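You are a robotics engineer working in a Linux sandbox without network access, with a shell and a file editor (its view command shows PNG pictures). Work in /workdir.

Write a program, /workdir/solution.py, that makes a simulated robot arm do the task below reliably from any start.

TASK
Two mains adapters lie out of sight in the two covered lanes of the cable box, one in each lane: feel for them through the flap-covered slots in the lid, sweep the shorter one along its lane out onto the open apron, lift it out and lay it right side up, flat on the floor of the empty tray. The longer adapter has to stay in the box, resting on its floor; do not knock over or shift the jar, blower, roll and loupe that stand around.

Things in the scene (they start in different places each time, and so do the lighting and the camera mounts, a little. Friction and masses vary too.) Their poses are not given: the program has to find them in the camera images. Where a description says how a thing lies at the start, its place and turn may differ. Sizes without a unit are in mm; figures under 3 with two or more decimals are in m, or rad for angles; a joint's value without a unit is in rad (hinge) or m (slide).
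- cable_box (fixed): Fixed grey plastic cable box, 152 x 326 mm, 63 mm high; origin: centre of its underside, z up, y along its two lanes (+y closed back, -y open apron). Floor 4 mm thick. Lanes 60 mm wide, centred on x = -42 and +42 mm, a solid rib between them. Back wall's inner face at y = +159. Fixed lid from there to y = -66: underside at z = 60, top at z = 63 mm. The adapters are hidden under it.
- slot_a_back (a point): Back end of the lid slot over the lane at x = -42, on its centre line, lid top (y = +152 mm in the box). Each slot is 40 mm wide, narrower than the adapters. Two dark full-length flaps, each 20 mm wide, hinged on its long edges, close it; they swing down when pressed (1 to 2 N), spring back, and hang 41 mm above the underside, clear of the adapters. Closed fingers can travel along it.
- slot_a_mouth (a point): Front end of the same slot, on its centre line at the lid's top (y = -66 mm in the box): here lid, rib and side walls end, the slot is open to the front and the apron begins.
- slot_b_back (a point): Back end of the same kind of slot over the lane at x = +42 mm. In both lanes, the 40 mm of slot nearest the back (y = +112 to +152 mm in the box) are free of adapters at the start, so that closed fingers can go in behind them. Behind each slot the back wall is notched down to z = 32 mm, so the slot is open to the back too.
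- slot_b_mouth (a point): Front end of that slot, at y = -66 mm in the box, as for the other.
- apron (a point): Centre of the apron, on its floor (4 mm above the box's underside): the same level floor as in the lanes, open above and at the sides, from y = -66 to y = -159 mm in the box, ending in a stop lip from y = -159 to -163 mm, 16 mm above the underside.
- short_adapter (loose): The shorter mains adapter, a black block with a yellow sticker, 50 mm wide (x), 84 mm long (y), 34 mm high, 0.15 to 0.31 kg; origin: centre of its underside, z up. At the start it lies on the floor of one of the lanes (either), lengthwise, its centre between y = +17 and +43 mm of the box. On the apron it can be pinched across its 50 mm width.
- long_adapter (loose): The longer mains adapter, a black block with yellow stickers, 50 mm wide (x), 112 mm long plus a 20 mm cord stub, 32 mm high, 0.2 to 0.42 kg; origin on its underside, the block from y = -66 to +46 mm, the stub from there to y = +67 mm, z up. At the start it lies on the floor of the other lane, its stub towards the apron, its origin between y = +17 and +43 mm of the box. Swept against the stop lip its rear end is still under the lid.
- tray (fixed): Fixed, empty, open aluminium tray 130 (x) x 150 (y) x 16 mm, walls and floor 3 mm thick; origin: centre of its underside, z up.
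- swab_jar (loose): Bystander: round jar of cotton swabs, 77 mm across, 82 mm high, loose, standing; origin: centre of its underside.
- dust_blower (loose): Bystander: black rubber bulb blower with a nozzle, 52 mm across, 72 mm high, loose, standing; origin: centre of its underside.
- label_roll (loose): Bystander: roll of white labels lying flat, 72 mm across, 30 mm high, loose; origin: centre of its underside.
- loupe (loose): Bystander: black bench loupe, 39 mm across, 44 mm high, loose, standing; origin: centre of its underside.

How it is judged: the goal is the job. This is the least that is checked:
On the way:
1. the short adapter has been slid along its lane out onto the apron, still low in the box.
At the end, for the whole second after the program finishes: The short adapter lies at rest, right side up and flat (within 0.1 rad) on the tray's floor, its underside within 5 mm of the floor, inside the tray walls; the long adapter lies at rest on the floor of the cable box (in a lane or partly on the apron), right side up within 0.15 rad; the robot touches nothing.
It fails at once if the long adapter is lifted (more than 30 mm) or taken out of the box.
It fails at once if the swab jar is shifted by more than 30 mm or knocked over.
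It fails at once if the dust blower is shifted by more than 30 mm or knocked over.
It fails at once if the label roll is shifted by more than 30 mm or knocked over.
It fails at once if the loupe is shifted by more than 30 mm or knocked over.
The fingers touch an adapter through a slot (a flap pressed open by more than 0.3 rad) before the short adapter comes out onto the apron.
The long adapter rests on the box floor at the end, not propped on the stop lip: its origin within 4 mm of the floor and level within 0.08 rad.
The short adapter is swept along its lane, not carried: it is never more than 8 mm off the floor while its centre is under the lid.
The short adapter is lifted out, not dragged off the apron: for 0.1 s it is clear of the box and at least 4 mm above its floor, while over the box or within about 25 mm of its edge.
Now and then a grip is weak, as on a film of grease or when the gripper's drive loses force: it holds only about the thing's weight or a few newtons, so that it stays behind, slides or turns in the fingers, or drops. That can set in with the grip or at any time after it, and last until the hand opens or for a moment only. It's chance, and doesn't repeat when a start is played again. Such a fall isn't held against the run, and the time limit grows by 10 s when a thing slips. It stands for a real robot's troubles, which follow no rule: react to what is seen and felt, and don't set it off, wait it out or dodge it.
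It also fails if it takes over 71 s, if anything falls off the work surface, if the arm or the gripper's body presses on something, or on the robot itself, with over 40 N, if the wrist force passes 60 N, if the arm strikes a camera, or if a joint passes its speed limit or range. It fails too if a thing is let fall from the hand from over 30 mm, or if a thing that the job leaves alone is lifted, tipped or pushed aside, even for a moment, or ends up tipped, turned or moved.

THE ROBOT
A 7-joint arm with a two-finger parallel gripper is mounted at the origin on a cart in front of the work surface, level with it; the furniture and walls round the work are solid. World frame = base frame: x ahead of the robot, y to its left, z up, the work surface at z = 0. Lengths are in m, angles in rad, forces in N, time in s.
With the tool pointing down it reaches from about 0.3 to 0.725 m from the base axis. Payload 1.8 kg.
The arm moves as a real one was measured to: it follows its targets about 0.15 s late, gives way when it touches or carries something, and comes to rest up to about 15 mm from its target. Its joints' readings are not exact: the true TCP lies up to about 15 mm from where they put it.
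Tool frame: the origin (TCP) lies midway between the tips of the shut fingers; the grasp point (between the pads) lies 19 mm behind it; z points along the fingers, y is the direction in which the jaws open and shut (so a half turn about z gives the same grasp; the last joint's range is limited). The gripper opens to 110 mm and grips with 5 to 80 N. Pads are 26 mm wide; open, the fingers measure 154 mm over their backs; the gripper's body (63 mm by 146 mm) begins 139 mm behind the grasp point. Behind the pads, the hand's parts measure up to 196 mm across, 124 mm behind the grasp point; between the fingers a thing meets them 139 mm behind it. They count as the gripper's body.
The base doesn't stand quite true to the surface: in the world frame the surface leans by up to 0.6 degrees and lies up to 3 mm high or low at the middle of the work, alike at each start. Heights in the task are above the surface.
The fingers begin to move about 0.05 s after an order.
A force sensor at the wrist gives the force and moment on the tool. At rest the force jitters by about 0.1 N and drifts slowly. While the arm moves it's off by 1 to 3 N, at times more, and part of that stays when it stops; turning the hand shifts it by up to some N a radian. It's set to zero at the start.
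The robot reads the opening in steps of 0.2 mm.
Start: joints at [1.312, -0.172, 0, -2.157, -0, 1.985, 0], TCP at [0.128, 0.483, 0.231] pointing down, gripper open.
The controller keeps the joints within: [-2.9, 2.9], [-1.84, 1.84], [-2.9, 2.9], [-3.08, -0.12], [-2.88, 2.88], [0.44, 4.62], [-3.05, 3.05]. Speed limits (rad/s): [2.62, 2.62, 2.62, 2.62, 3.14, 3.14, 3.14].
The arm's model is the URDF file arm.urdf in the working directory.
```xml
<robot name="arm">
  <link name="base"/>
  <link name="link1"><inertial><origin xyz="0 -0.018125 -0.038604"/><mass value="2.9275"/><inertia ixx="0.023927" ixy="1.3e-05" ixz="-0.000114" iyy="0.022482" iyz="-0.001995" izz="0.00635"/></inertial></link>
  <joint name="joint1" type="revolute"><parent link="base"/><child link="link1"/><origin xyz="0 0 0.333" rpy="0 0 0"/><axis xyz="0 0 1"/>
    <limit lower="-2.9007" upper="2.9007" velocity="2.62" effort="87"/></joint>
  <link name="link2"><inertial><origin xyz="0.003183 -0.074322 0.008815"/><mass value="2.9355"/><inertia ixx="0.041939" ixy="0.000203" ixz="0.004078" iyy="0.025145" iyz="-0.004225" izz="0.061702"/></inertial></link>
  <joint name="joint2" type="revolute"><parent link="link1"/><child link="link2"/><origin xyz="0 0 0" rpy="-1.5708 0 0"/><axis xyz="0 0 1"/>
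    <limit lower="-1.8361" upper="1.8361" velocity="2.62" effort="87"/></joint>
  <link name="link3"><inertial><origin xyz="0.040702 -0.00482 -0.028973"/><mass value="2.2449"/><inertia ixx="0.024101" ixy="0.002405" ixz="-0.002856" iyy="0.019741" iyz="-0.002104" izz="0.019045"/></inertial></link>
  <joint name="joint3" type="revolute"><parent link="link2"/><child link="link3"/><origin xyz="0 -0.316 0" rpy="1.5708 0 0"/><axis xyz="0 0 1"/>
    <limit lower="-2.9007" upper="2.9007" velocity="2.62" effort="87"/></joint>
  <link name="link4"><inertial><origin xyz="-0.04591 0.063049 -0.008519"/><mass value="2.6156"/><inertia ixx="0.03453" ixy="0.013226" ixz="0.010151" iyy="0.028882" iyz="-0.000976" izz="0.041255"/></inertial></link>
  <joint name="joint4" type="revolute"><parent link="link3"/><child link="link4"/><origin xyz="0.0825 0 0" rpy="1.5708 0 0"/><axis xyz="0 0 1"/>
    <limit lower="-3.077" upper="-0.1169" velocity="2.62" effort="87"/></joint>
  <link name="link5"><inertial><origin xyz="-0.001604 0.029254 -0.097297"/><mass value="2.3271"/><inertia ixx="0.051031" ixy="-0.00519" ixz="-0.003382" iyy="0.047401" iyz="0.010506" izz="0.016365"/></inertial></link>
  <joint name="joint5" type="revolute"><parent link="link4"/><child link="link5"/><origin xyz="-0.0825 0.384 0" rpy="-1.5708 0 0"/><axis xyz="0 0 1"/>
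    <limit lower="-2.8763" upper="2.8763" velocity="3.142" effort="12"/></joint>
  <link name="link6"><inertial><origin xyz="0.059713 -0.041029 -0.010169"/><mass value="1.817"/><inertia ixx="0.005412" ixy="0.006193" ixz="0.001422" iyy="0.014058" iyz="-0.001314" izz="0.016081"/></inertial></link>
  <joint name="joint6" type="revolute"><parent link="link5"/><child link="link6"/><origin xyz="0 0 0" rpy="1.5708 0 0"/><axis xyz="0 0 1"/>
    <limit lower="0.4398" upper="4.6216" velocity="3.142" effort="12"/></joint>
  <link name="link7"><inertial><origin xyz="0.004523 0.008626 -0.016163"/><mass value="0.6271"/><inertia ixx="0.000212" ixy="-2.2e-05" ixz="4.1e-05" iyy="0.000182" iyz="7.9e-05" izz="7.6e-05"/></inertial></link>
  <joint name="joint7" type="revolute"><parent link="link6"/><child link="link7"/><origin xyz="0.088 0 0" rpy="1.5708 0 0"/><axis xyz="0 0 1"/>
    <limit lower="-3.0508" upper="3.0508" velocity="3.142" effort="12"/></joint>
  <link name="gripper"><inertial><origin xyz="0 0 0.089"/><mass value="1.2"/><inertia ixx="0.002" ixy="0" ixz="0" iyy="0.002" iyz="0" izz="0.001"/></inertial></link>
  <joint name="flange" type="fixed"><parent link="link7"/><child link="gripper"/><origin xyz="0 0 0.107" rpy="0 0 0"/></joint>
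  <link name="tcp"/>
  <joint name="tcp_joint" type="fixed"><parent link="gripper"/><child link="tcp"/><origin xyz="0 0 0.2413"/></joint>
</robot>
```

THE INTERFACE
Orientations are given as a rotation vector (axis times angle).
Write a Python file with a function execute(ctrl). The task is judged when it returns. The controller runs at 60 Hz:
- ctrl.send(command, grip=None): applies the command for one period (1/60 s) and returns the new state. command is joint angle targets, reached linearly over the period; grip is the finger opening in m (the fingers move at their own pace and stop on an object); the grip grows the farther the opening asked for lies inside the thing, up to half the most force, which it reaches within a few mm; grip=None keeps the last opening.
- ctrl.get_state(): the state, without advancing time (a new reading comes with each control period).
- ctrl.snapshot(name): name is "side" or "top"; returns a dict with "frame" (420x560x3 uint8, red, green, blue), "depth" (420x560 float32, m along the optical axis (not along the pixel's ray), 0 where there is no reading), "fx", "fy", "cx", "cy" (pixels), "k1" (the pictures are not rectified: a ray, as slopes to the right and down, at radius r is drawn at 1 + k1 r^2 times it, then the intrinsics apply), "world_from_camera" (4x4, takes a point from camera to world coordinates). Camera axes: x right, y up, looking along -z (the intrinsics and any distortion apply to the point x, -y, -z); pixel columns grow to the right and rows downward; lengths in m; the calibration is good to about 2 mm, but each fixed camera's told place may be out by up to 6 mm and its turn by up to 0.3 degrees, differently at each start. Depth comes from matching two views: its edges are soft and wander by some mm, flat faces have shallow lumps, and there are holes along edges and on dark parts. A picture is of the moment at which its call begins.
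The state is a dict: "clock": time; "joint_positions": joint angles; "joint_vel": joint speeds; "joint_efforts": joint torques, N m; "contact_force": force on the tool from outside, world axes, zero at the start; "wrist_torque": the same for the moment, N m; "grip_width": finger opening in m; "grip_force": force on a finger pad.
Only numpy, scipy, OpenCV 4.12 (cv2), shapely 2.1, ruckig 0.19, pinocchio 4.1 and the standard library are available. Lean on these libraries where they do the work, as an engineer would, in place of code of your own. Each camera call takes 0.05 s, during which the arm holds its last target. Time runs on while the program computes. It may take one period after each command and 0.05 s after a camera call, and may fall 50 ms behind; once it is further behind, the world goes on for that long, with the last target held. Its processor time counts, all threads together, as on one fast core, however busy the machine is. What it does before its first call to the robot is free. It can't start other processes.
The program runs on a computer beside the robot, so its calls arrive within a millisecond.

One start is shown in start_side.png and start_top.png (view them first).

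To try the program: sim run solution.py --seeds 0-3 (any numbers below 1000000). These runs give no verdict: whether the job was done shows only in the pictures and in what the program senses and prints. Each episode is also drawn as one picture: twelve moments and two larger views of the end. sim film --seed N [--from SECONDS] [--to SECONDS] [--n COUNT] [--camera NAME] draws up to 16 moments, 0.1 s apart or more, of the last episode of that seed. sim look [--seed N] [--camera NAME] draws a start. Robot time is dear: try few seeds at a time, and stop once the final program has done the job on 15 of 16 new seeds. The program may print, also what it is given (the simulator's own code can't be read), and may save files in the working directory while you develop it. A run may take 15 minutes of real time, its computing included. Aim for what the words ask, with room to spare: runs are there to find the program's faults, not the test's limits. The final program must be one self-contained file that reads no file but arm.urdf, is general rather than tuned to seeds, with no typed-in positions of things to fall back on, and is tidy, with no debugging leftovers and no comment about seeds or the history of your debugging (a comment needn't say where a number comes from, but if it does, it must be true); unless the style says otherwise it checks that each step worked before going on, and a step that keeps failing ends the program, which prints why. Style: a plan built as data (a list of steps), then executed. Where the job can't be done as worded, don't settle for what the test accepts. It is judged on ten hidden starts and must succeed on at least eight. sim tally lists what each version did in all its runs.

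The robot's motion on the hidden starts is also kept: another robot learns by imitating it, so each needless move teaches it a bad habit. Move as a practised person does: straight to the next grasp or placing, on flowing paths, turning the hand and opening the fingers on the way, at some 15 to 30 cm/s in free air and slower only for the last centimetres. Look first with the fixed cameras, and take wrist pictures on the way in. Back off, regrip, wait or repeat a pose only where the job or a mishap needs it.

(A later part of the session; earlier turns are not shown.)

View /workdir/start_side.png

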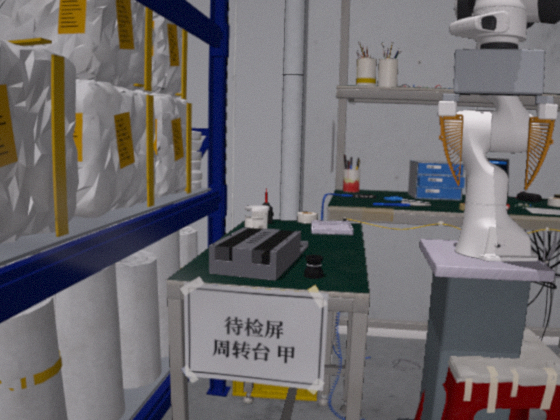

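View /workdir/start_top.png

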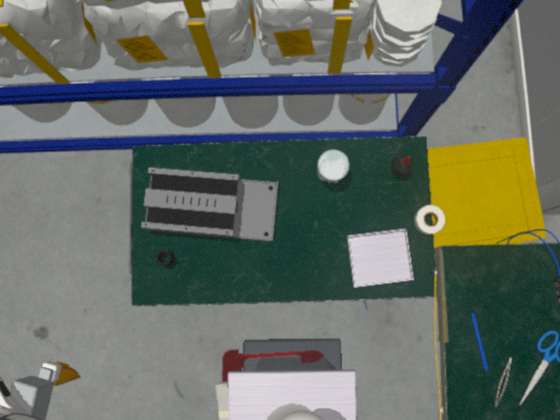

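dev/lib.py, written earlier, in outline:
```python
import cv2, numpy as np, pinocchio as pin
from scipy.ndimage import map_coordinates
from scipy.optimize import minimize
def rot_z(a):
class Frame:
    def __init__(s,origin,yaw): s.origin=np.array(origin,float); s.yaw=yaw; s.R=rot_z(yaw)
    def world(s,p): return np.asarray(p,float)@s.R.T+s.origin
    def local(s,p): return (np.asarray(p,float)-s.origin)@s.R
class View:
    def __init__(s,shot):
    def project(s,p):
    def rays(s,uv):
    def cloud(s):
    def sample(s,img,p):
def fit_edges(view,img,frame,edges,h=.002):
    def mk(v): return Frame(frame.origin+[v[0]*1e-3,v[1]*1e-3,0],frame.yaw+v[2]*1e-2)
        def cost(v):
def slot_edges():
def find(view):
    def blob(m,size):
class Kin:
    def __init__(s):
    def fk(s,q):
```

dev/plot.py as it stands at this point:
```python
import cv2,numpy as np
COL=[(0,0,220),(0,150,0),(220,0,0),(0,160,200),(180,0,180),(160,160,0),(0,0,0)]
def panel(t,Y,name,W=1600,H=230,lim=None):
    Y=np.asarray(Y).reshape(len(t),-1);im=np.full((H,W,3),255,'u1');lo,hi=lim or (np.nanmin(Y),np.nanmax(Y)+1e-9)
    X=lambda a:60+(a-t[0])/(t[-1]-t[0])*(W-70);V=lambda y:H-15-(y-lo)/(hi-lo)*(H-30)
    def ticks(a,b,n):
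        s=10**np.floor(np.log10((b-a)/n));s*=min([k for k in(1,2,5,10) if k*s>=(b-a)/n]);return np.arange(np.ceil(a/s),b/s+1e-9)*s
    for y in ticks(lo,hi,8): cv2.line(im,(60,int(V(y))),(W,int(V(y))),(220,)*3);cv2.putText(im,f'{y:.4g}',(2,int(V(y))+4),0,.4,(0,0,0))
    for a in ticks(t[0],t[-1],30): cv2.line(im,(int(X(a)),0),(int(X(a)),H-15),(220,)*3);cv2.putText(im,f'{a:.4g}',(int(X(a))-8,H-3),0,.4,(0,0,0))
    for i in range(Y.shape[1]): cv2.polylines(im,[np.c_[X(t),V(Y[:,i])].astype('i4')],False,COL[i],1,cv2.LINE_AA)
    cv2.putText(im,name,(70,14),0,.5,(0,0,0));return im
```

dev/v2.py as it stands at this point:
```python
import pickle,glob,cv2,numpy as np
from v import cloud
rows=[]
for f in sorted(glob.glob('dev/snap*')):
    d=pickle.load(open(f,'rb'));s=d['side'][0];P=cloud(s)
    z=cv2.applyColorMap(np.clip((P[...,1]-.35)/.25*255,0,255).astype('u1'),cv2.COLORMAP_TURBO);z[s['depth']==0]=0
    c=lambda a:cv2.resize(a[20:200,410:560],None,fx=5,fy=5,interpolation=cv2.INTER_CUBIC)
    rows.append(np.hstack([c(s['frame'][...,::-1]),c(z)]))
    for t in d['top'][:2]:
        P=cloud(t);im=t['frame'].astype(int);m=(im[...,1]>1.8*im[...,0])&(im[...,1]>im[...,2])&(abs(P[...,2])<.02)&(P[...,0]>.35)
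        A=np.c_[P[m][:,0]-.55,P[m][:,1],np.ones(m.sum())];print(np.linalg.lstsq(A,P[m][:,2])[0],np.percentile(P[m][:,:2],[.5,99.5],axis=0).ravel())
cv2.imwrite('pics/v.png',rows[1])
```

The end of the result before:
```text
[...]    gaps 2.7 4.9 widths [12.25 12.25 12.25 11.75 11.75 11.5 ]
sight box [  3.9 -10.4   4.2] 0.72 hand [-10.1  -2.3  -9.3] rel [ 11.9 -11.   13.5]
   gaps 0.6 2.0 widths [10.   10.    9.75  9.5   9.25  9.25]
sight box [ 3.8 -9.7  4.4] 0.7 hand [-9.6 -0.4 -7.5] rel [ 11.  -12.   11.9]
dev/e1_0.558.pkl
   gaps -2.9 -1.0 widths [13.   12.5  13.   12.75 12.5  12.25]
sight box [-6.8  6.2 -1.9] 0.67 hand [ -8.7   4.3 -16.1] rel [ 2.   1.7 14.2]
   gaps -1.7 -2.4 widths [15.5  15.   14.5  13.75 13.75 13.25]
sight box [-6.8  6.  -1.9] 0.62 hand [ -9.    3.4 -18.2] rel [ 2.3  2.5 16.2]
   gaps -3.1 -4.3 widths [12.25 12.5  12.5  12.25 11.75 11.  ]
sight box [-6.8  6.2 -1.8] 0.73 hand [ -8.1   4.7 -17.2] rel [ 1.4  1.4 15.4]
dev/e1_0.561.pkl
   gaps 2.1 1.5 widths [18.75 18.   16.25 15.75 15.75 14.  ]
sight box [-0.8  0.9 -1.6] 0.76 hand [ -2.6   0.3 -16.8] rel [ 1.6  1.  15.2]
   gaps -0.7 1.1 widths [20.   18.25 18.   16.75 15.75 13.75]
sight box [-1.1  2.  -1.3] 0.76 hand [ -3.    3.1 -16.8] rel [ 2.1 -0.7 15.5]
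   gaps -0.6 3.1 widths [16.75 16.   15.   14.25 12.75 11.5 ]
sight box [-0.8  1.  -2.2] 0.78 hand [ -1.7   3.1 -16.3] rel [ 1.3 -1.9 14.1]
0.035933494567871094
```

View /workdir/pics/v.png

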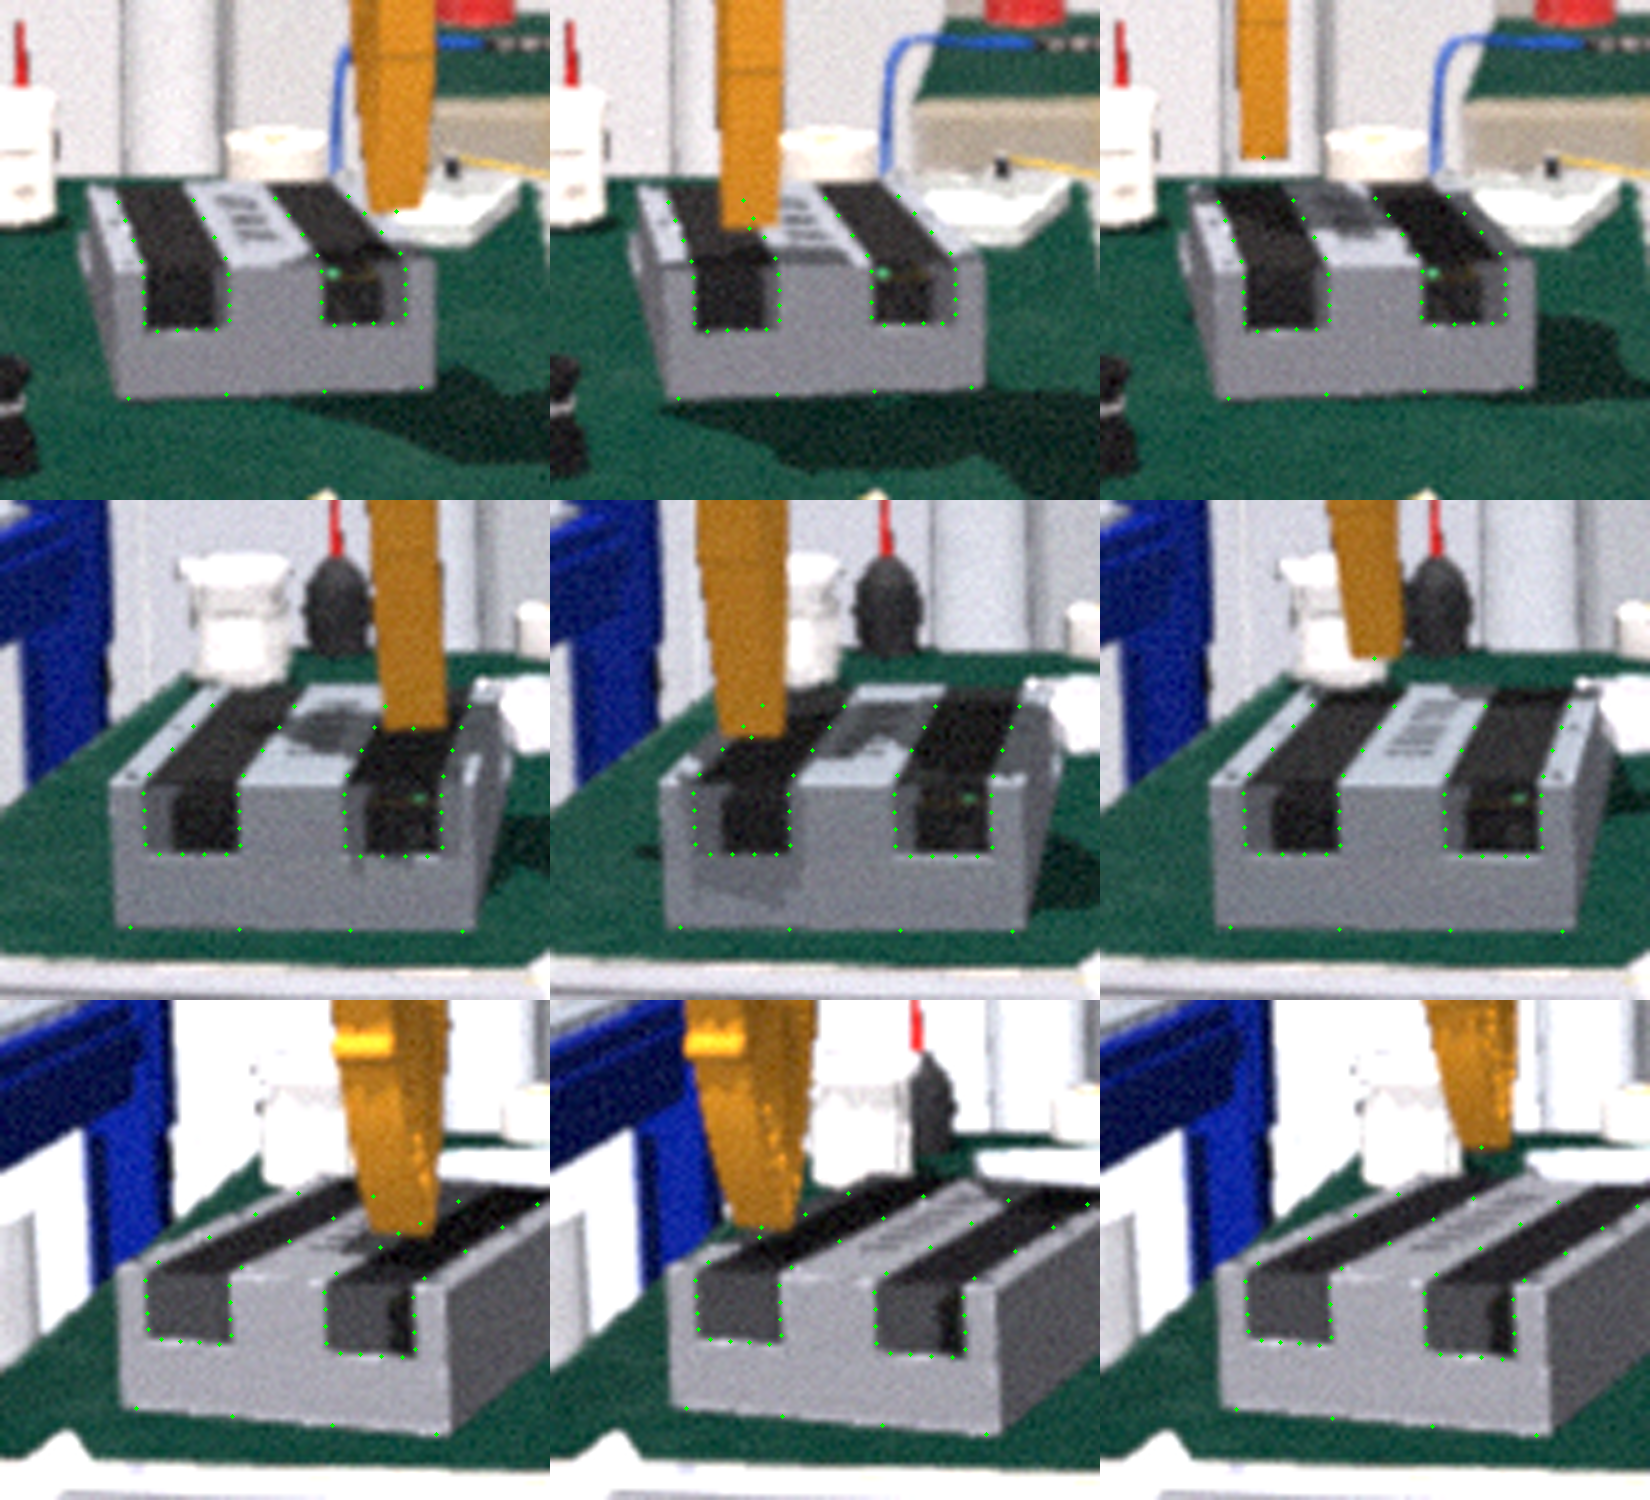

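```bash
cd /workdir; cat > dev/lib3.py <<'E'
import pickle
LOG=[]
class Stroke:
    def __init__(s,delta,speed,t0,acc=.7):
        s.delta=delta;s.len=max(np.linalg.norm(delta[:3]),abs(delta[3])*.17,1e-6);s.t0=t0
        i=ruckig.InputParameter(1);i.target_position=[s.len];i.max_velocity=[speed];i.max_acceleration=[acc];i.max_jerk=[5.]
        s.tr=ruckig.Trajectory(1);ruckig.Ruckig(1).calculate(i,s.tr)
    def left(s,t):
        p,v,_=s.tr.at_time(min(t-s.t0,s.tr.duration));return s.delta*(1-p[0]/s.len),s.delta*v[0]/s.len
class Arm:
    def __init__(s,ctrl,K):
        s.c=ctrl;s.K=K;s.st=ctrl.get_state();s.q=s.st['joint_positions'].copy();s.T=K.fk(s.q);R=s.T.rotation
        s.goal=np.r_[s.T.translation,np.arctan2(R[1,0],R[0,0])];s.strokes=[];s.t=0;s.bias=np.zeros(6);s.grip=None;s.ref=s.goal.copy();s.model=s.goal.copy();s.tag=''
    def tick(s):
        s.t+=DT;x=s.goal.copy();v=np.zeros(4)
        for k in s.strokes:
            a,b=k.left(s.t);x-=a;v+=b
        s.strokes=[k for k in s.strokes if s.t-k.t0<k.tr.duration];s.ref=x
        c=x+.10*v;s.model+=(c-s.model)*DT/.15
        R=pin.exp3(s.bias[3:])@rot_z(c[3])@DOWN;p=c[:3]+s.bias[:3];q=s.q.copy()
        for _ in range(3):
            T=s.K.fk(q);e=np.r_[p-T.translation,pin.log3(R@T.rotation.T)]
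            J=pin.computeFrameJacobian(s.K.m,s.K.d,q,s.K.f,pin.LOCAL_WORLD_ALIGNED);i=[0,1,3,4,5,6]
            q[i]+=np.linalg.solve(J[:,i].T@J[:,i]+1e-5*np.eye(6),J[:,i].T@e)
        s.q=q;s.st=s.c.send(q,s.grip);s.T=s.K.fk(s.st['joint_positions'])
        e=np.r_[s.model[:3]-s.T.translation,pin.log3(rot_z(s.model[3])@DOWN@s.T.rotation.T)]
        g=1/(1+(np.linalg.norm(v[:3])/.12)**2+(v[3]/.4)**2)
        s.bias=np.clip(s.bias+e*np.array([3,3,3,1.5,1.5,1.5])*g*DT,-np.array([.015]*3+[.05]*3),np.array([.015]*3+[.05]*3))
        LOG.append((s.tag,s.model.copy(),s.bias.copy(),s.st))
    def move(s,p,yaw,speed,blend=0,until=None):
        g=np.r_[p,yaw];s.strokes.append(Stroke(g-s.goal,speed,s.t));s.goal=g
        while s.strokes and np.linalg.norm((s.goal-s.ref)[:3])>=blend:
            s.tick()
            if until and until():
                s.strokes=[];s.goal=np.r_[s.T.translation,s.ref[3]];s.model=s.goal.copy();return True
        return False
    def wait(s,t):
        for _ in range(int(t*60)):s.tick()
E
cat dev/lib.py dev/lib2.py dev/lib3.py > dev/e2.py; cat >> dev/e2.py <<'E'
def execute(ctrl):
    K=Kin(); box,tray=find(View(ctrl.snapshot('top'))); A=Arm(ctrl,K);A.grip=0
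    yaw=(box.yaw+np.pi)%(2*np.pi)-np.pi
    A.move(box.world([-.042,.135,.11]),yaw,.3);A.wait(.15)
    b,h=sight(View(ctrl.snapshot('side')),box,A.T);box=Frame(box.origin+b-h,yaw)
    F=lambda:A.st['contact_force']@box.R
    def rep(n): print(n,round(A.st['clock'],2),(box.local(A.T.translation)*1e3).round(1),F().round(1))
    for x in(-.042,.042):
        A.move(box.world([x,.135,.085]),yaw,.15,.005);f0=F()
        A.move(box.world([x,.135,.02]),yaw,.06,until=lambda:np.linalg.norm(F()-f0)>12);A.wait(.3);rep('in')
        if x<0:
            f1=F();A.move(box.world([x,.135,-.005]),yaw,.015,until=lambda:(F()-f1)[2]>4);rep('floor')
            A.move(box.world([x,.135,.02]),yaw,.06)
            A.move(box.world([x,.16,.02]),yaw,.015,until=lambda:(F()-f1)[1]<-4);rep('wall')
            A.move(box.world([x,.135,.02]),yaw,.06);A.wait(.3)
        f1=F();g=lambda:np.linalg.norm(F()-f1)>9
        A.move(box.world([x,.06,.02]),yaw,.035,.003,until=g) or A.move(box.world([x,-.08,.02]),yaw,.05,until=g);rep('end')
        A.wait(.3);p=box.local(A.T.translation)
        A.move(box.world([x,p[1]+.004,.09]),yaw,.15,.01)
        A.move(box.world([.042,.135,.09]),yaw,.25,.01)
    A.move(box.world([0,.2,.15]),yaw,.25);A.wait(.2)
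    pickle.dump(dict(log=LOG,box=(box.origin,yaw),top=ctrl.snapshot('top')),open(f'dev/e2_{box.origin[0]:.3f}.pkl','wb'))
E
sim run dev/e2.py --seeds 1-2
cat > dev/t5.py <<'E'
import pickle,glob,sys
from lib import *
from plot import *
K=Kin()
for n,f in enumerate(sorted(glob.glob('dev/e2_*'))):
    d=pickle.load(open(f,'rb'));box=Frame(*d['box'])
    L=d['log'];t=np.array([l[3]['clock'] for l in L]);Ts=[K.fk(l[3]['joint_positions']) for l in L]
    P=box.local([T.translation for T in Ts])*1e3;X=np.array([l[1] for l in L])
    E=[pin.log3(T.rotation@(rot_z(x[3])@DOWN).T) for T,x in zip(Ts,X)]
    G=lambda k:np.array([l[3][k] for l in L])@box.R
    cv2.imwrite(f'pics/p{n}.png',np.vstack([panel(t,P,'pos',1900,lim=(-80,160)),panel(t,P-box.local(X[:,:3])*1e3,'err',1900,lim=(-10,10)),panel(t,E,'rot',1900,150,lim=(-.04,.04)),panel(t,G('contact_force'),'F',1900,350,lim=(-5,8)),panel(t,G('wrist_torque'),'M',1900,350,lim=(-.8,1.5))]))
E
python3 dev/t5.py
```

View /workdir/pics/p0.png

View /workdir/pics/p1.png

```text
seed 1: stopped at 7.92 s: the force at the wrist passed 60 N (7.92 s)
  peaks (forces smoothed over 0.04 s; joint_speed as a share of its limit): {'wrist_N': 61.0, 'joint_speed': 0.25}
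  printed:
    box 0.005089161038398737 [0.00181057 0.0028628  0.        ] [0.49456368 0.07752643 0.        ] 0.22312033493288608 59.97786331176758
    tray 0.011815981268882753 0.4192492663860321 -0.2061448097229004 2.923643411561289
       gaps 2.0 3.3 widths [14.25 14.   13.25 12.75 12.5  11.25]
    sight box [ 3.8 -9.7  4.4] 0.74 hand [-10.4  -2.   -7.2] rel [ 12.2 -10.7  11.6]
    in 4.2 [-40.8 135.7  12.7] [-1.1 -0.4 -3.6]
    floor 5.18 [-42.1 135.4  11.8] [0.  1.6 0.9]
    wall 6.05 [-38.9 136.3  18.2] [ 3.3 -4.4 -8.3]
    end 6.97 [-37.7 135.5  20.2] [ 5.2  7.5 -9.1]
seed 2: stopped at 11.39 s: the force at the wrist passed 60 N (11.39 s, 0.17 s of it while the program computed)
  peaks (forces smoothed over 0.04 s; joint_speed as a share of its limit): {'wrist_N': 60.05, 'joint_speed': 0.24}
  printed:
    box 0.00425927066802978 [0.00071449 0.00013839 0.        ] [0.56130013 0.19507965 0.        ] -0.20580616595661638 63.54298400878906
    tray 0.016306073665618898 0.5346500873565674 -0.13794748485088348 0.2799730986834728
       gaps 1.2 3.2 widths [18.5  17.25 17.25 16.25 14.75 14.75]
    sight box [-0.9  1.3 -1.5] 0.76 hand [ -3.2   1.1 -16.6] rel [ 2.2  0.6 15.1]
    in 3.83 [-44.6 130.9  53.9] [-0.7 -1.8  4.9]
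    floor 7.88 [-43.2 134.8   1.8] [-1.6 -2.1  9. ]
    wall 9.23 [-35.3 141.7  15.8] [  9.4  -5.8 -13.1]
    end 10.33 [-34.2 139.9  16.4] [  5.6  10.7 -14.6]
seed 1 drawn, picture: /workdir/pics/film_9_1.png
seed 2 drawn, picture: /workdir/pics/film_9_2.png
2 run
```

```text
The path /workdir/pics/p0.png does not exist. Please provide a valid path.
```

```text
The path /workdir/pics/p1.png does not exist. Please provide a valid path.
```

```bash
cd /workdir; sim film --seed 2 --from 3 --to 11.4 --n 12 --camera side
```

View /workdir/pics/film_9_2.png

```text
picture: /workdir/pics/part_0_2.png
```

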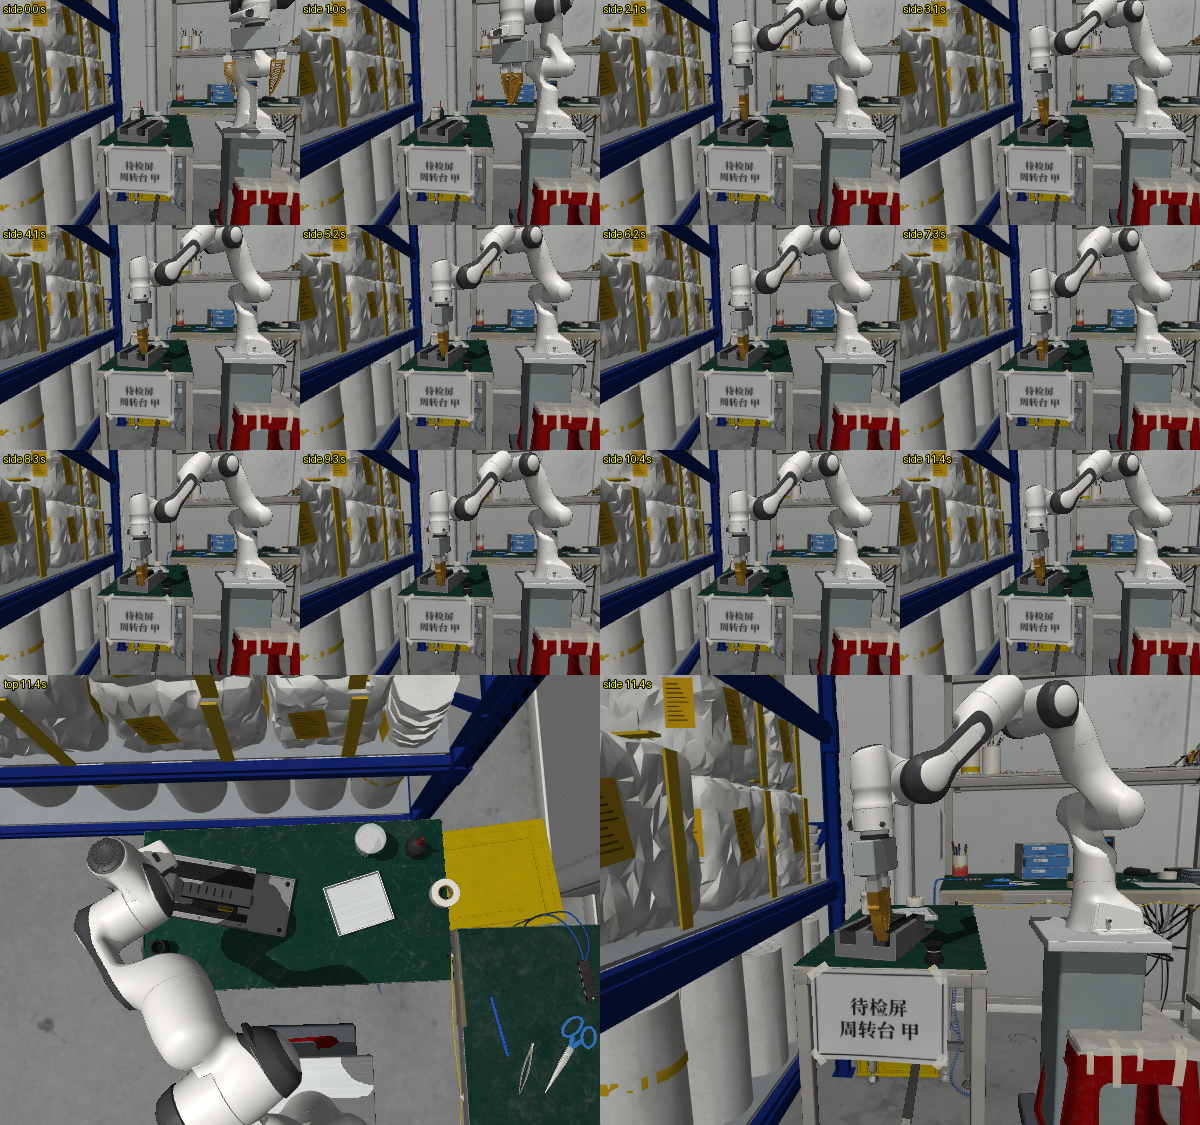

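```bash
cd /workdir; sed -i 's/np.array(\[3,3,3,1.5,1.5,1.5\])\*g/np.array([3,3,s.kz,1.5,1.5,1.5])*g/; s/s.tag=\x27\x27/s.tag=\x27\x27;s.kz=3/' dev/lib3.py; cat dev/lib.py dev/lib2.py dev/lib3.py > dev/e2.py; cat >> dev/e2.py <<'E'
def execute(ctrl):
    K=Kin(); box,tray=find(View(ctrl.snapshot('top'))); A=Arm(ctrl,K);A.grip=0
    yaw=(box.yaw+np.pi)%(2*np.pi)-np.pi
    A.move(box.world([-.042,.135,.11]),yaw,.3);A.wait(.15)
    b,h=sight(View(ctrl.snapshot('side')),box,A.T);box=Frame(box.origin+b-h,yaw)
    F=lambda:A.st['contact_force']@box.R
    S=[]
    def rep(n):
        print(n,round(A.st['clock'],2),(box.local(A.T.translation)*1e3).round(1),F().round(1));S.append((ctrl.snapshot('side'),A.T.translation+h))
    x=-.042
    A.move(box.world([x,.135,.075]),yaw,.15);A.wait(.3);f0=F();A.kz=0;rep('above')
    g=lambda:np.linalg.norm(F()-f0)>20
    for z in(.040,.028,.02):
        A.move(box.world([x,.135,z]),yaw,.025,until=g);A.wait(.3);rep('in')
        if A.move(box.world([x,.135,.07]),yaw,.025,until=g): rep('stuck');break
        A.wait(.2)
    pickle.dump(dict(log=LOG,box=(box.origin,yaw),S=S),open(f'dev/e2_{box.origin[0]:.3f}.pkl','wb'))
E
sim run dev/e2.py --seeds 2; sed -i 's/lim=(-5,8)/lim=(-20,20)/;s/lim=(-.8,1.5)/lim=(-2,2)/' dev/t5.py; cat >> dev/t5.py <<'E'
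    r=[]
    for s,p in d.get('S',[]):
        v=View(s);o=v.project(box.world([-.042,.15,.04])).astype(int)-[22,40]
        r.append(cv2.resize(cv2.convertScaleAbs(v.rgb[o[1]:o[1]+65,o[0]:o[0]+50,::-1],alpha=2.2),None,fx=8,fy=8,interpolation=cv2.INTER_CUBIC))
    if r:cv2.imwrite('pics/v.png',np.hstack(r))
E
python3 dev/t5.py
```

View /workdir/pics/p0.png

View /workdir/pics/v.png

```text
seed 2: ran (17.05 s)
  peaks (forces smoothed over 0.04 s; joint_speed as a share of its limit): {'wrist_N': 9.24, 'joint_speed': 0.24}
  printed:
    box 0.00425927066802978 [0.00071449 0.00013839 0.        ] [0.56130013 0.19507965 0.        ] -0.20580616595661638 63.54298400878906
    tray 0.016306073665618898 0.5346500873565674 -0.13794748485088348 0.2799730986834728
       gaps 1.1 3.1 widths [18.75 17.25 17.25 16.   14.75 14.75]
    sight box [-1.   1.5 -1.4] 0.77 hand [ -3.2   1.2 -16.6] rel [ 2.2  0.7 15.1]
    above 3.18 [-45.9 131.8  76. ] [-0.1 -0.3  0.2]
    in 5.08 [-41.  135.9  46.7] [0.  0.3 3.3]
    in 8.82 [-39.4 136.5  30.9] [-0.2 -1.1  1.4]
    in 13.35 [-40.1 137.   22.4] [-0.4 -0.4  1.6]
seed 2 drawn, picture: /workdir/pics/film_10_2.png
1 run
```

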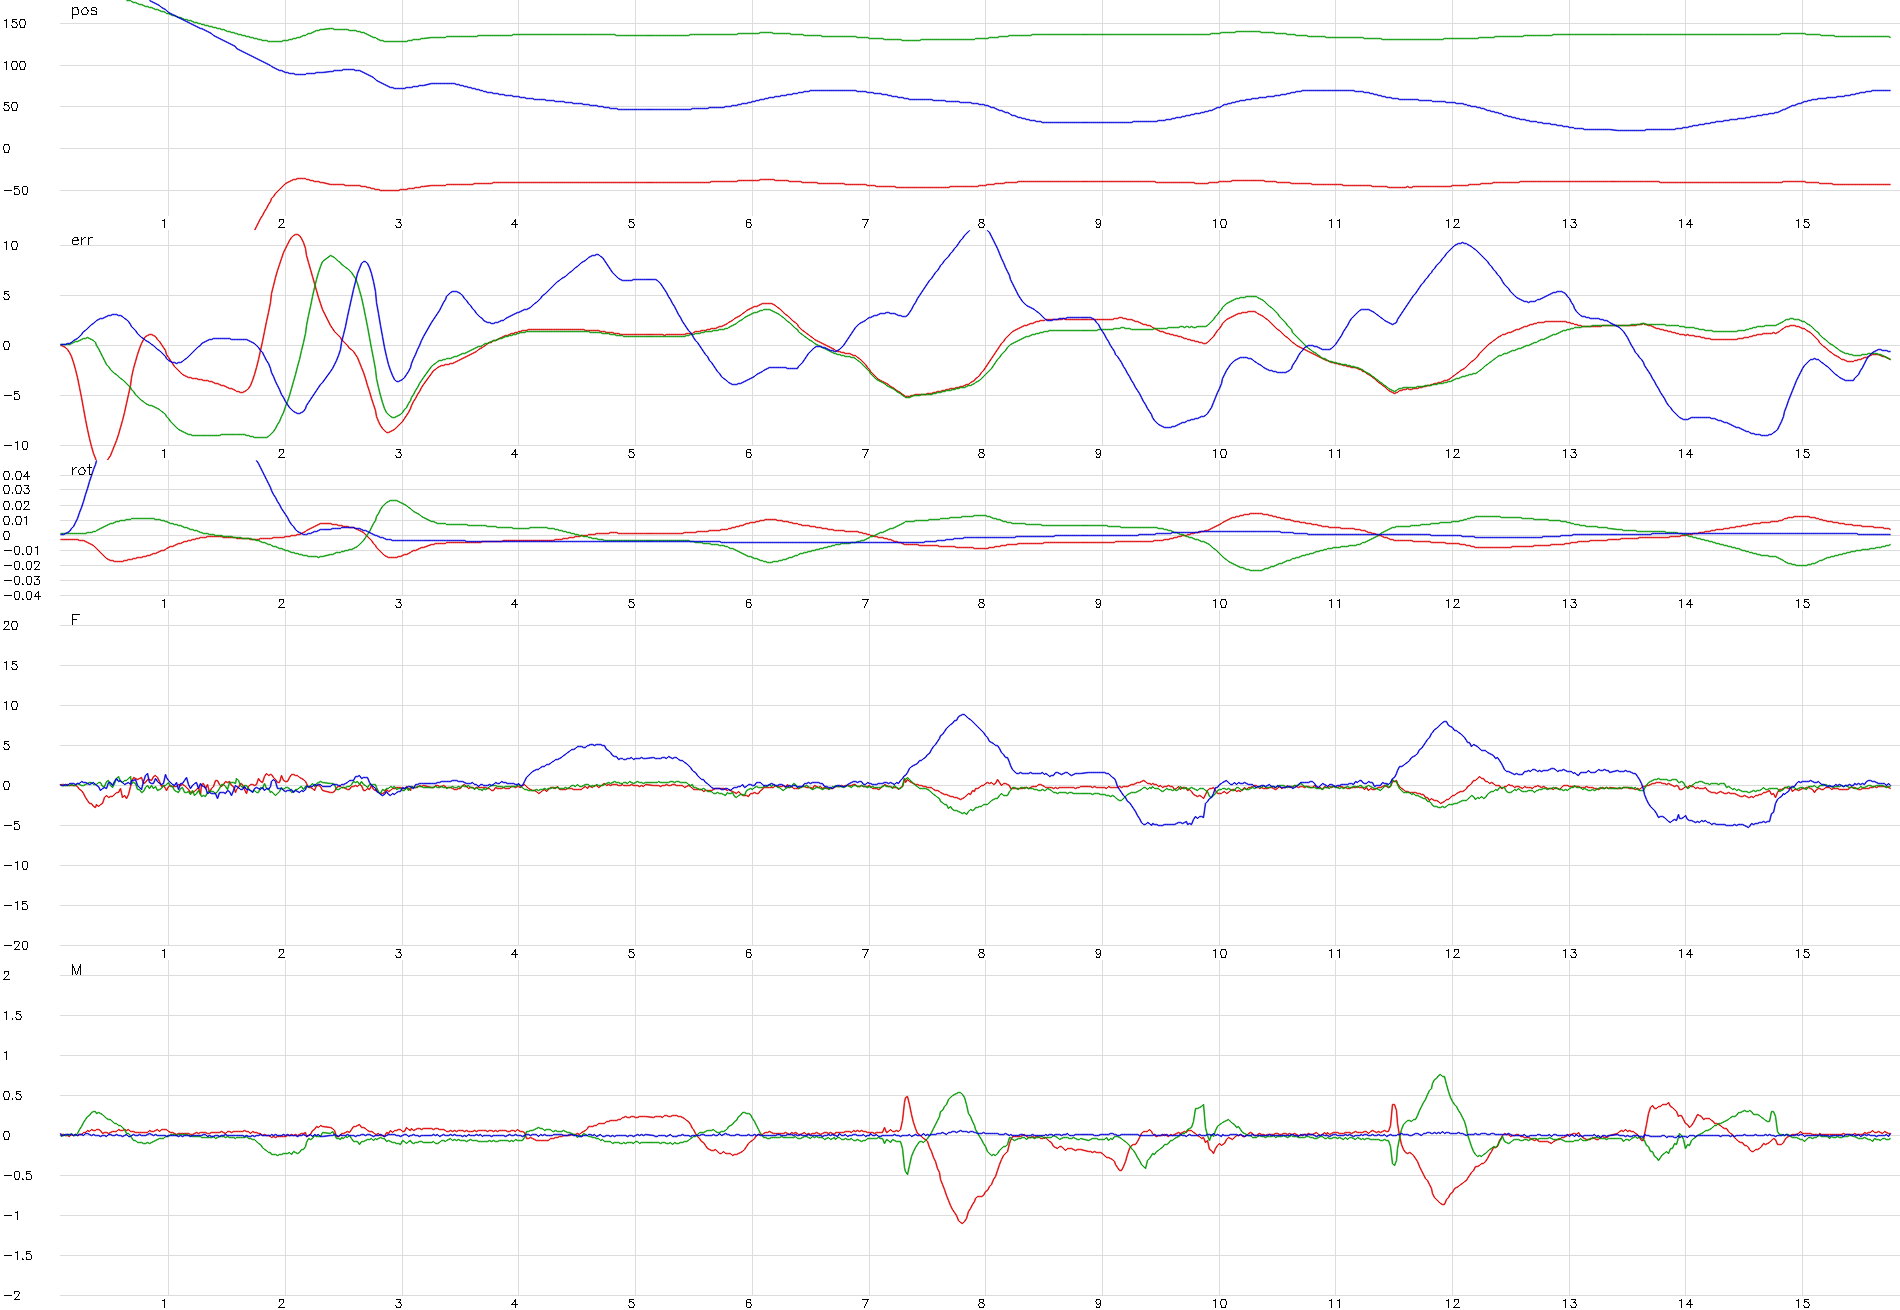

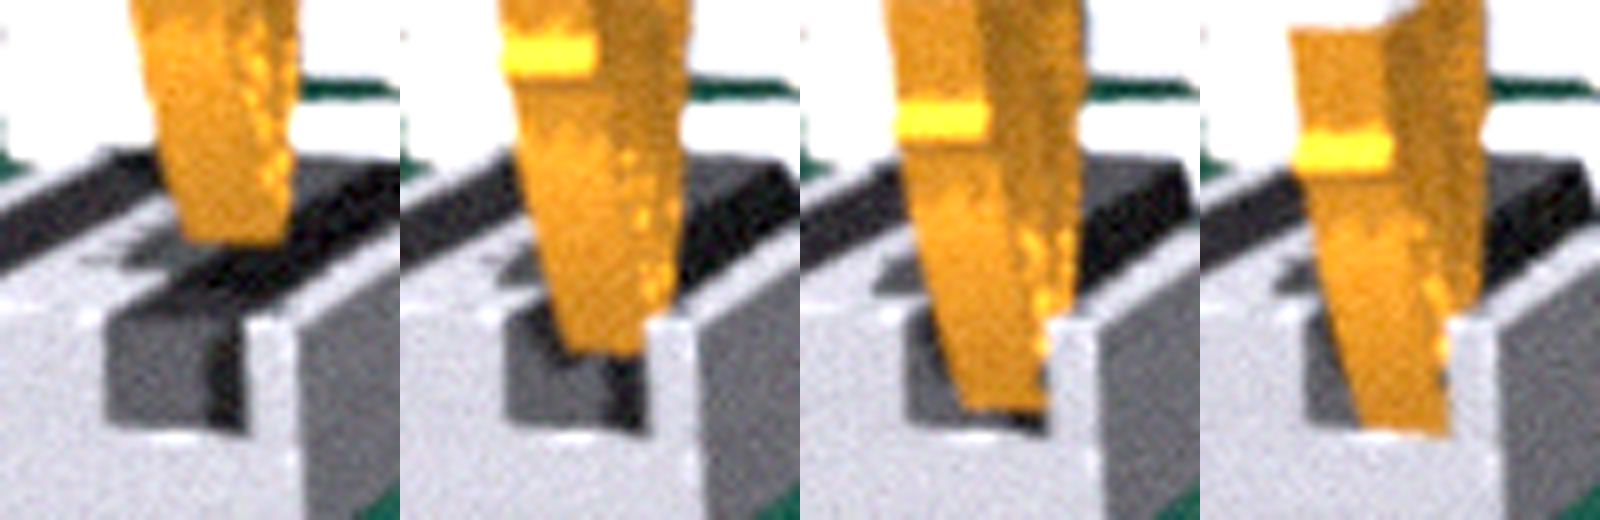

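```bash
cd /workdir; cat > dev/id.py <<'E'
import pickle,glob
from lib import *
from scipy.signal import savgol_filter as sg
np.set_printoptions(precision=2,suppress=True,linewidth=200)
K=Kin();m,dd=K.m,K.d
for fr in('gripper','tcp'):
 for dl in(0,1,2):
  A=[];b=[];A2=[];b2=[]
  for f in sorted(glob.glob('dev/e1_*')):
    L=pickle.load(open(f,'rb'))['log'];qc=np.array([l[1] for l in L]);G=lambda k:np.array([l[2][k] for l in L]);q,v,tau=G('joint_positions'),G('joint_vel'),G('joint_efforts')
    a=sg(v,7,2,deriv=1,delta=DT,axis=0)
    for i in range(5,len(q)-5):
        J=pin.computeFrameJacobian(m,dd,q[i],m.getFrameId(fr),pin.LOCAL_WORLD_ALIGNED);e=qc[i-dl]-q[i];Jl,Jr=J[:3].T@J[:3],J[3:].T@J[3:]
        g=pin.computeGeneralizedGravity(m,dd,q[i]).copy();dyn=pin.rnea(m,dd,q[i],v[i],a[i])-g
        X=np.c_[np.diag(e),Jl@e,Jr@e,-np.diag(v[i]),-Jl@v[i],-Jr@v[i],np.eye(7)]
        A.append(X);b.append(tau[i]-g)
        A2.append(np.c_[np.diag(np.tanh(v[i]/.005)),np.diag(v[i]),np.diag(a[i]),np.eye(7)]*(abs(v[i])>.02)[:,None]);b2.append((tau[i]-g-dyn)*(abs(v[i])>.02))
  x=np.linalg.lstsq(np.vstack(A),np.hstack(b))[0];print(fr,dl,(np.vstack(A)@x-np.hstack(b)).reshape(-1,7).std(0),np.array(b).std(0),'\n',x[:9],x[9:18],x[18:])
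x=np.linalg.lstsq(np.vstack(A2),np.hstack(b2))[0];print(x.reshape(4,7),(np.vstack(A2)@x-np.hstack(b2)).std())
E
python3 dev/id.py
```

```text
gripper 0 [0.19 0.25 0.13 0.28 0.09 0.18 0.22] [0.52 1.27 0.69 0.96 0.14 0.79 0.43] 
 [ 23.47  41.29  37.74  23.23 229.38  24.93   9.76 389.3    4.99] [ 5.5   8.16  2.43  5.4  -3.68  2.97  1.56 41.88  1.1 ] [-0.46 -0.79  0.06  0.19 -0.02  0.01 -0.1 ]
gripper 1 [0.17 0.2  0.12 0.22 0.07 0.14 0.18] [0.52 1.27 0.69 0.96 0.14 0.79 0.43] 
 [ 32.74  40.29  38.55  24.58 217.47  24.89  10.5  452.19   6.98] [ 6.27  7.92  4.18  5.59 -4.65  2.71  1.54 42.68  1.39] [-0.31 -0.65  0.05  0.12 -0.02 -0.01 -0.1 ]
gripper 2 [0.14 0.14 0.1  0.17 0.06 0.11 0.13] [0.52 1.27 0.69 0.96 0.14 0.79 0.43] 
 [ 41.14  38.12  39.69  25.66 205.32  24.72  10.91 525.76   9.31] [ 6.63  7.55  5.48  5.68 -5.28  2.44  1.44 42.59  1.67] [-0.17 -0.5   0.05  0.03 -0.01 -0.03 -0.09]
tcp 0 [0.23 0.33 0.23 0.49 0.18 0.1  0.23] [0.52 1.27 0.69 0.96 0.14 0.79 0.43] 
 [  69.99   63.04   75.71   27.24 -599.15   25.34   15.74  156.     -3.33] [ 11.1   10.32 -28.5    5.79 -38.76   4.02   2.76  14.76  -0.54] [ 0.08 -1.1  -0.7   0.46  0.02  0.07 -0.15]
tcp 1 [0.26 0.31 0.24 0.46 0.18 0.09 0.2 ] [0.52 1.27 0.69 0.96 0.14 0.79 0.43] 
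 [  71.83   65.78   76.2    29.25 -683.54   25.95   17.87  173.41   -3.86] [ 10.16  10.05 -29.28   6.03 -39.1    3.86   2.9   14.39  -0.58] [ 0.09 -1.04 -0.71  0.44  0.01  0.07 -0.16]
tcp 2 [0.3  0.31 0.25 0.44 0.18 0.08 0.18] [0.52 1.27 0.69 0.96 0.14 0.79 0.43] 
 [  67.53   67.98   76.68   31.1  -770.53   26.51   19.78  190.87   -4.43] [  8.52   9.56 -30.25   6.15 -38.76   3.65   2.93  13.5   -0.61] [ 0.02 -0.98 -0.72  0.43  0.01  0.07 -0.17]
[[ 68.76   1.35 109.73   0.97   0.     0.91   0.48]
 [ -0.87   0.19  12.69  -0.22  -0.    -0.06  -0.05]
 [  0.04   0.29   1.26   0.07   0.     0.05   0.03]
 [ 67.56  -1.99 109.32   0.61   0.    -0.05  -0.02]] 0.05248232374753827
```

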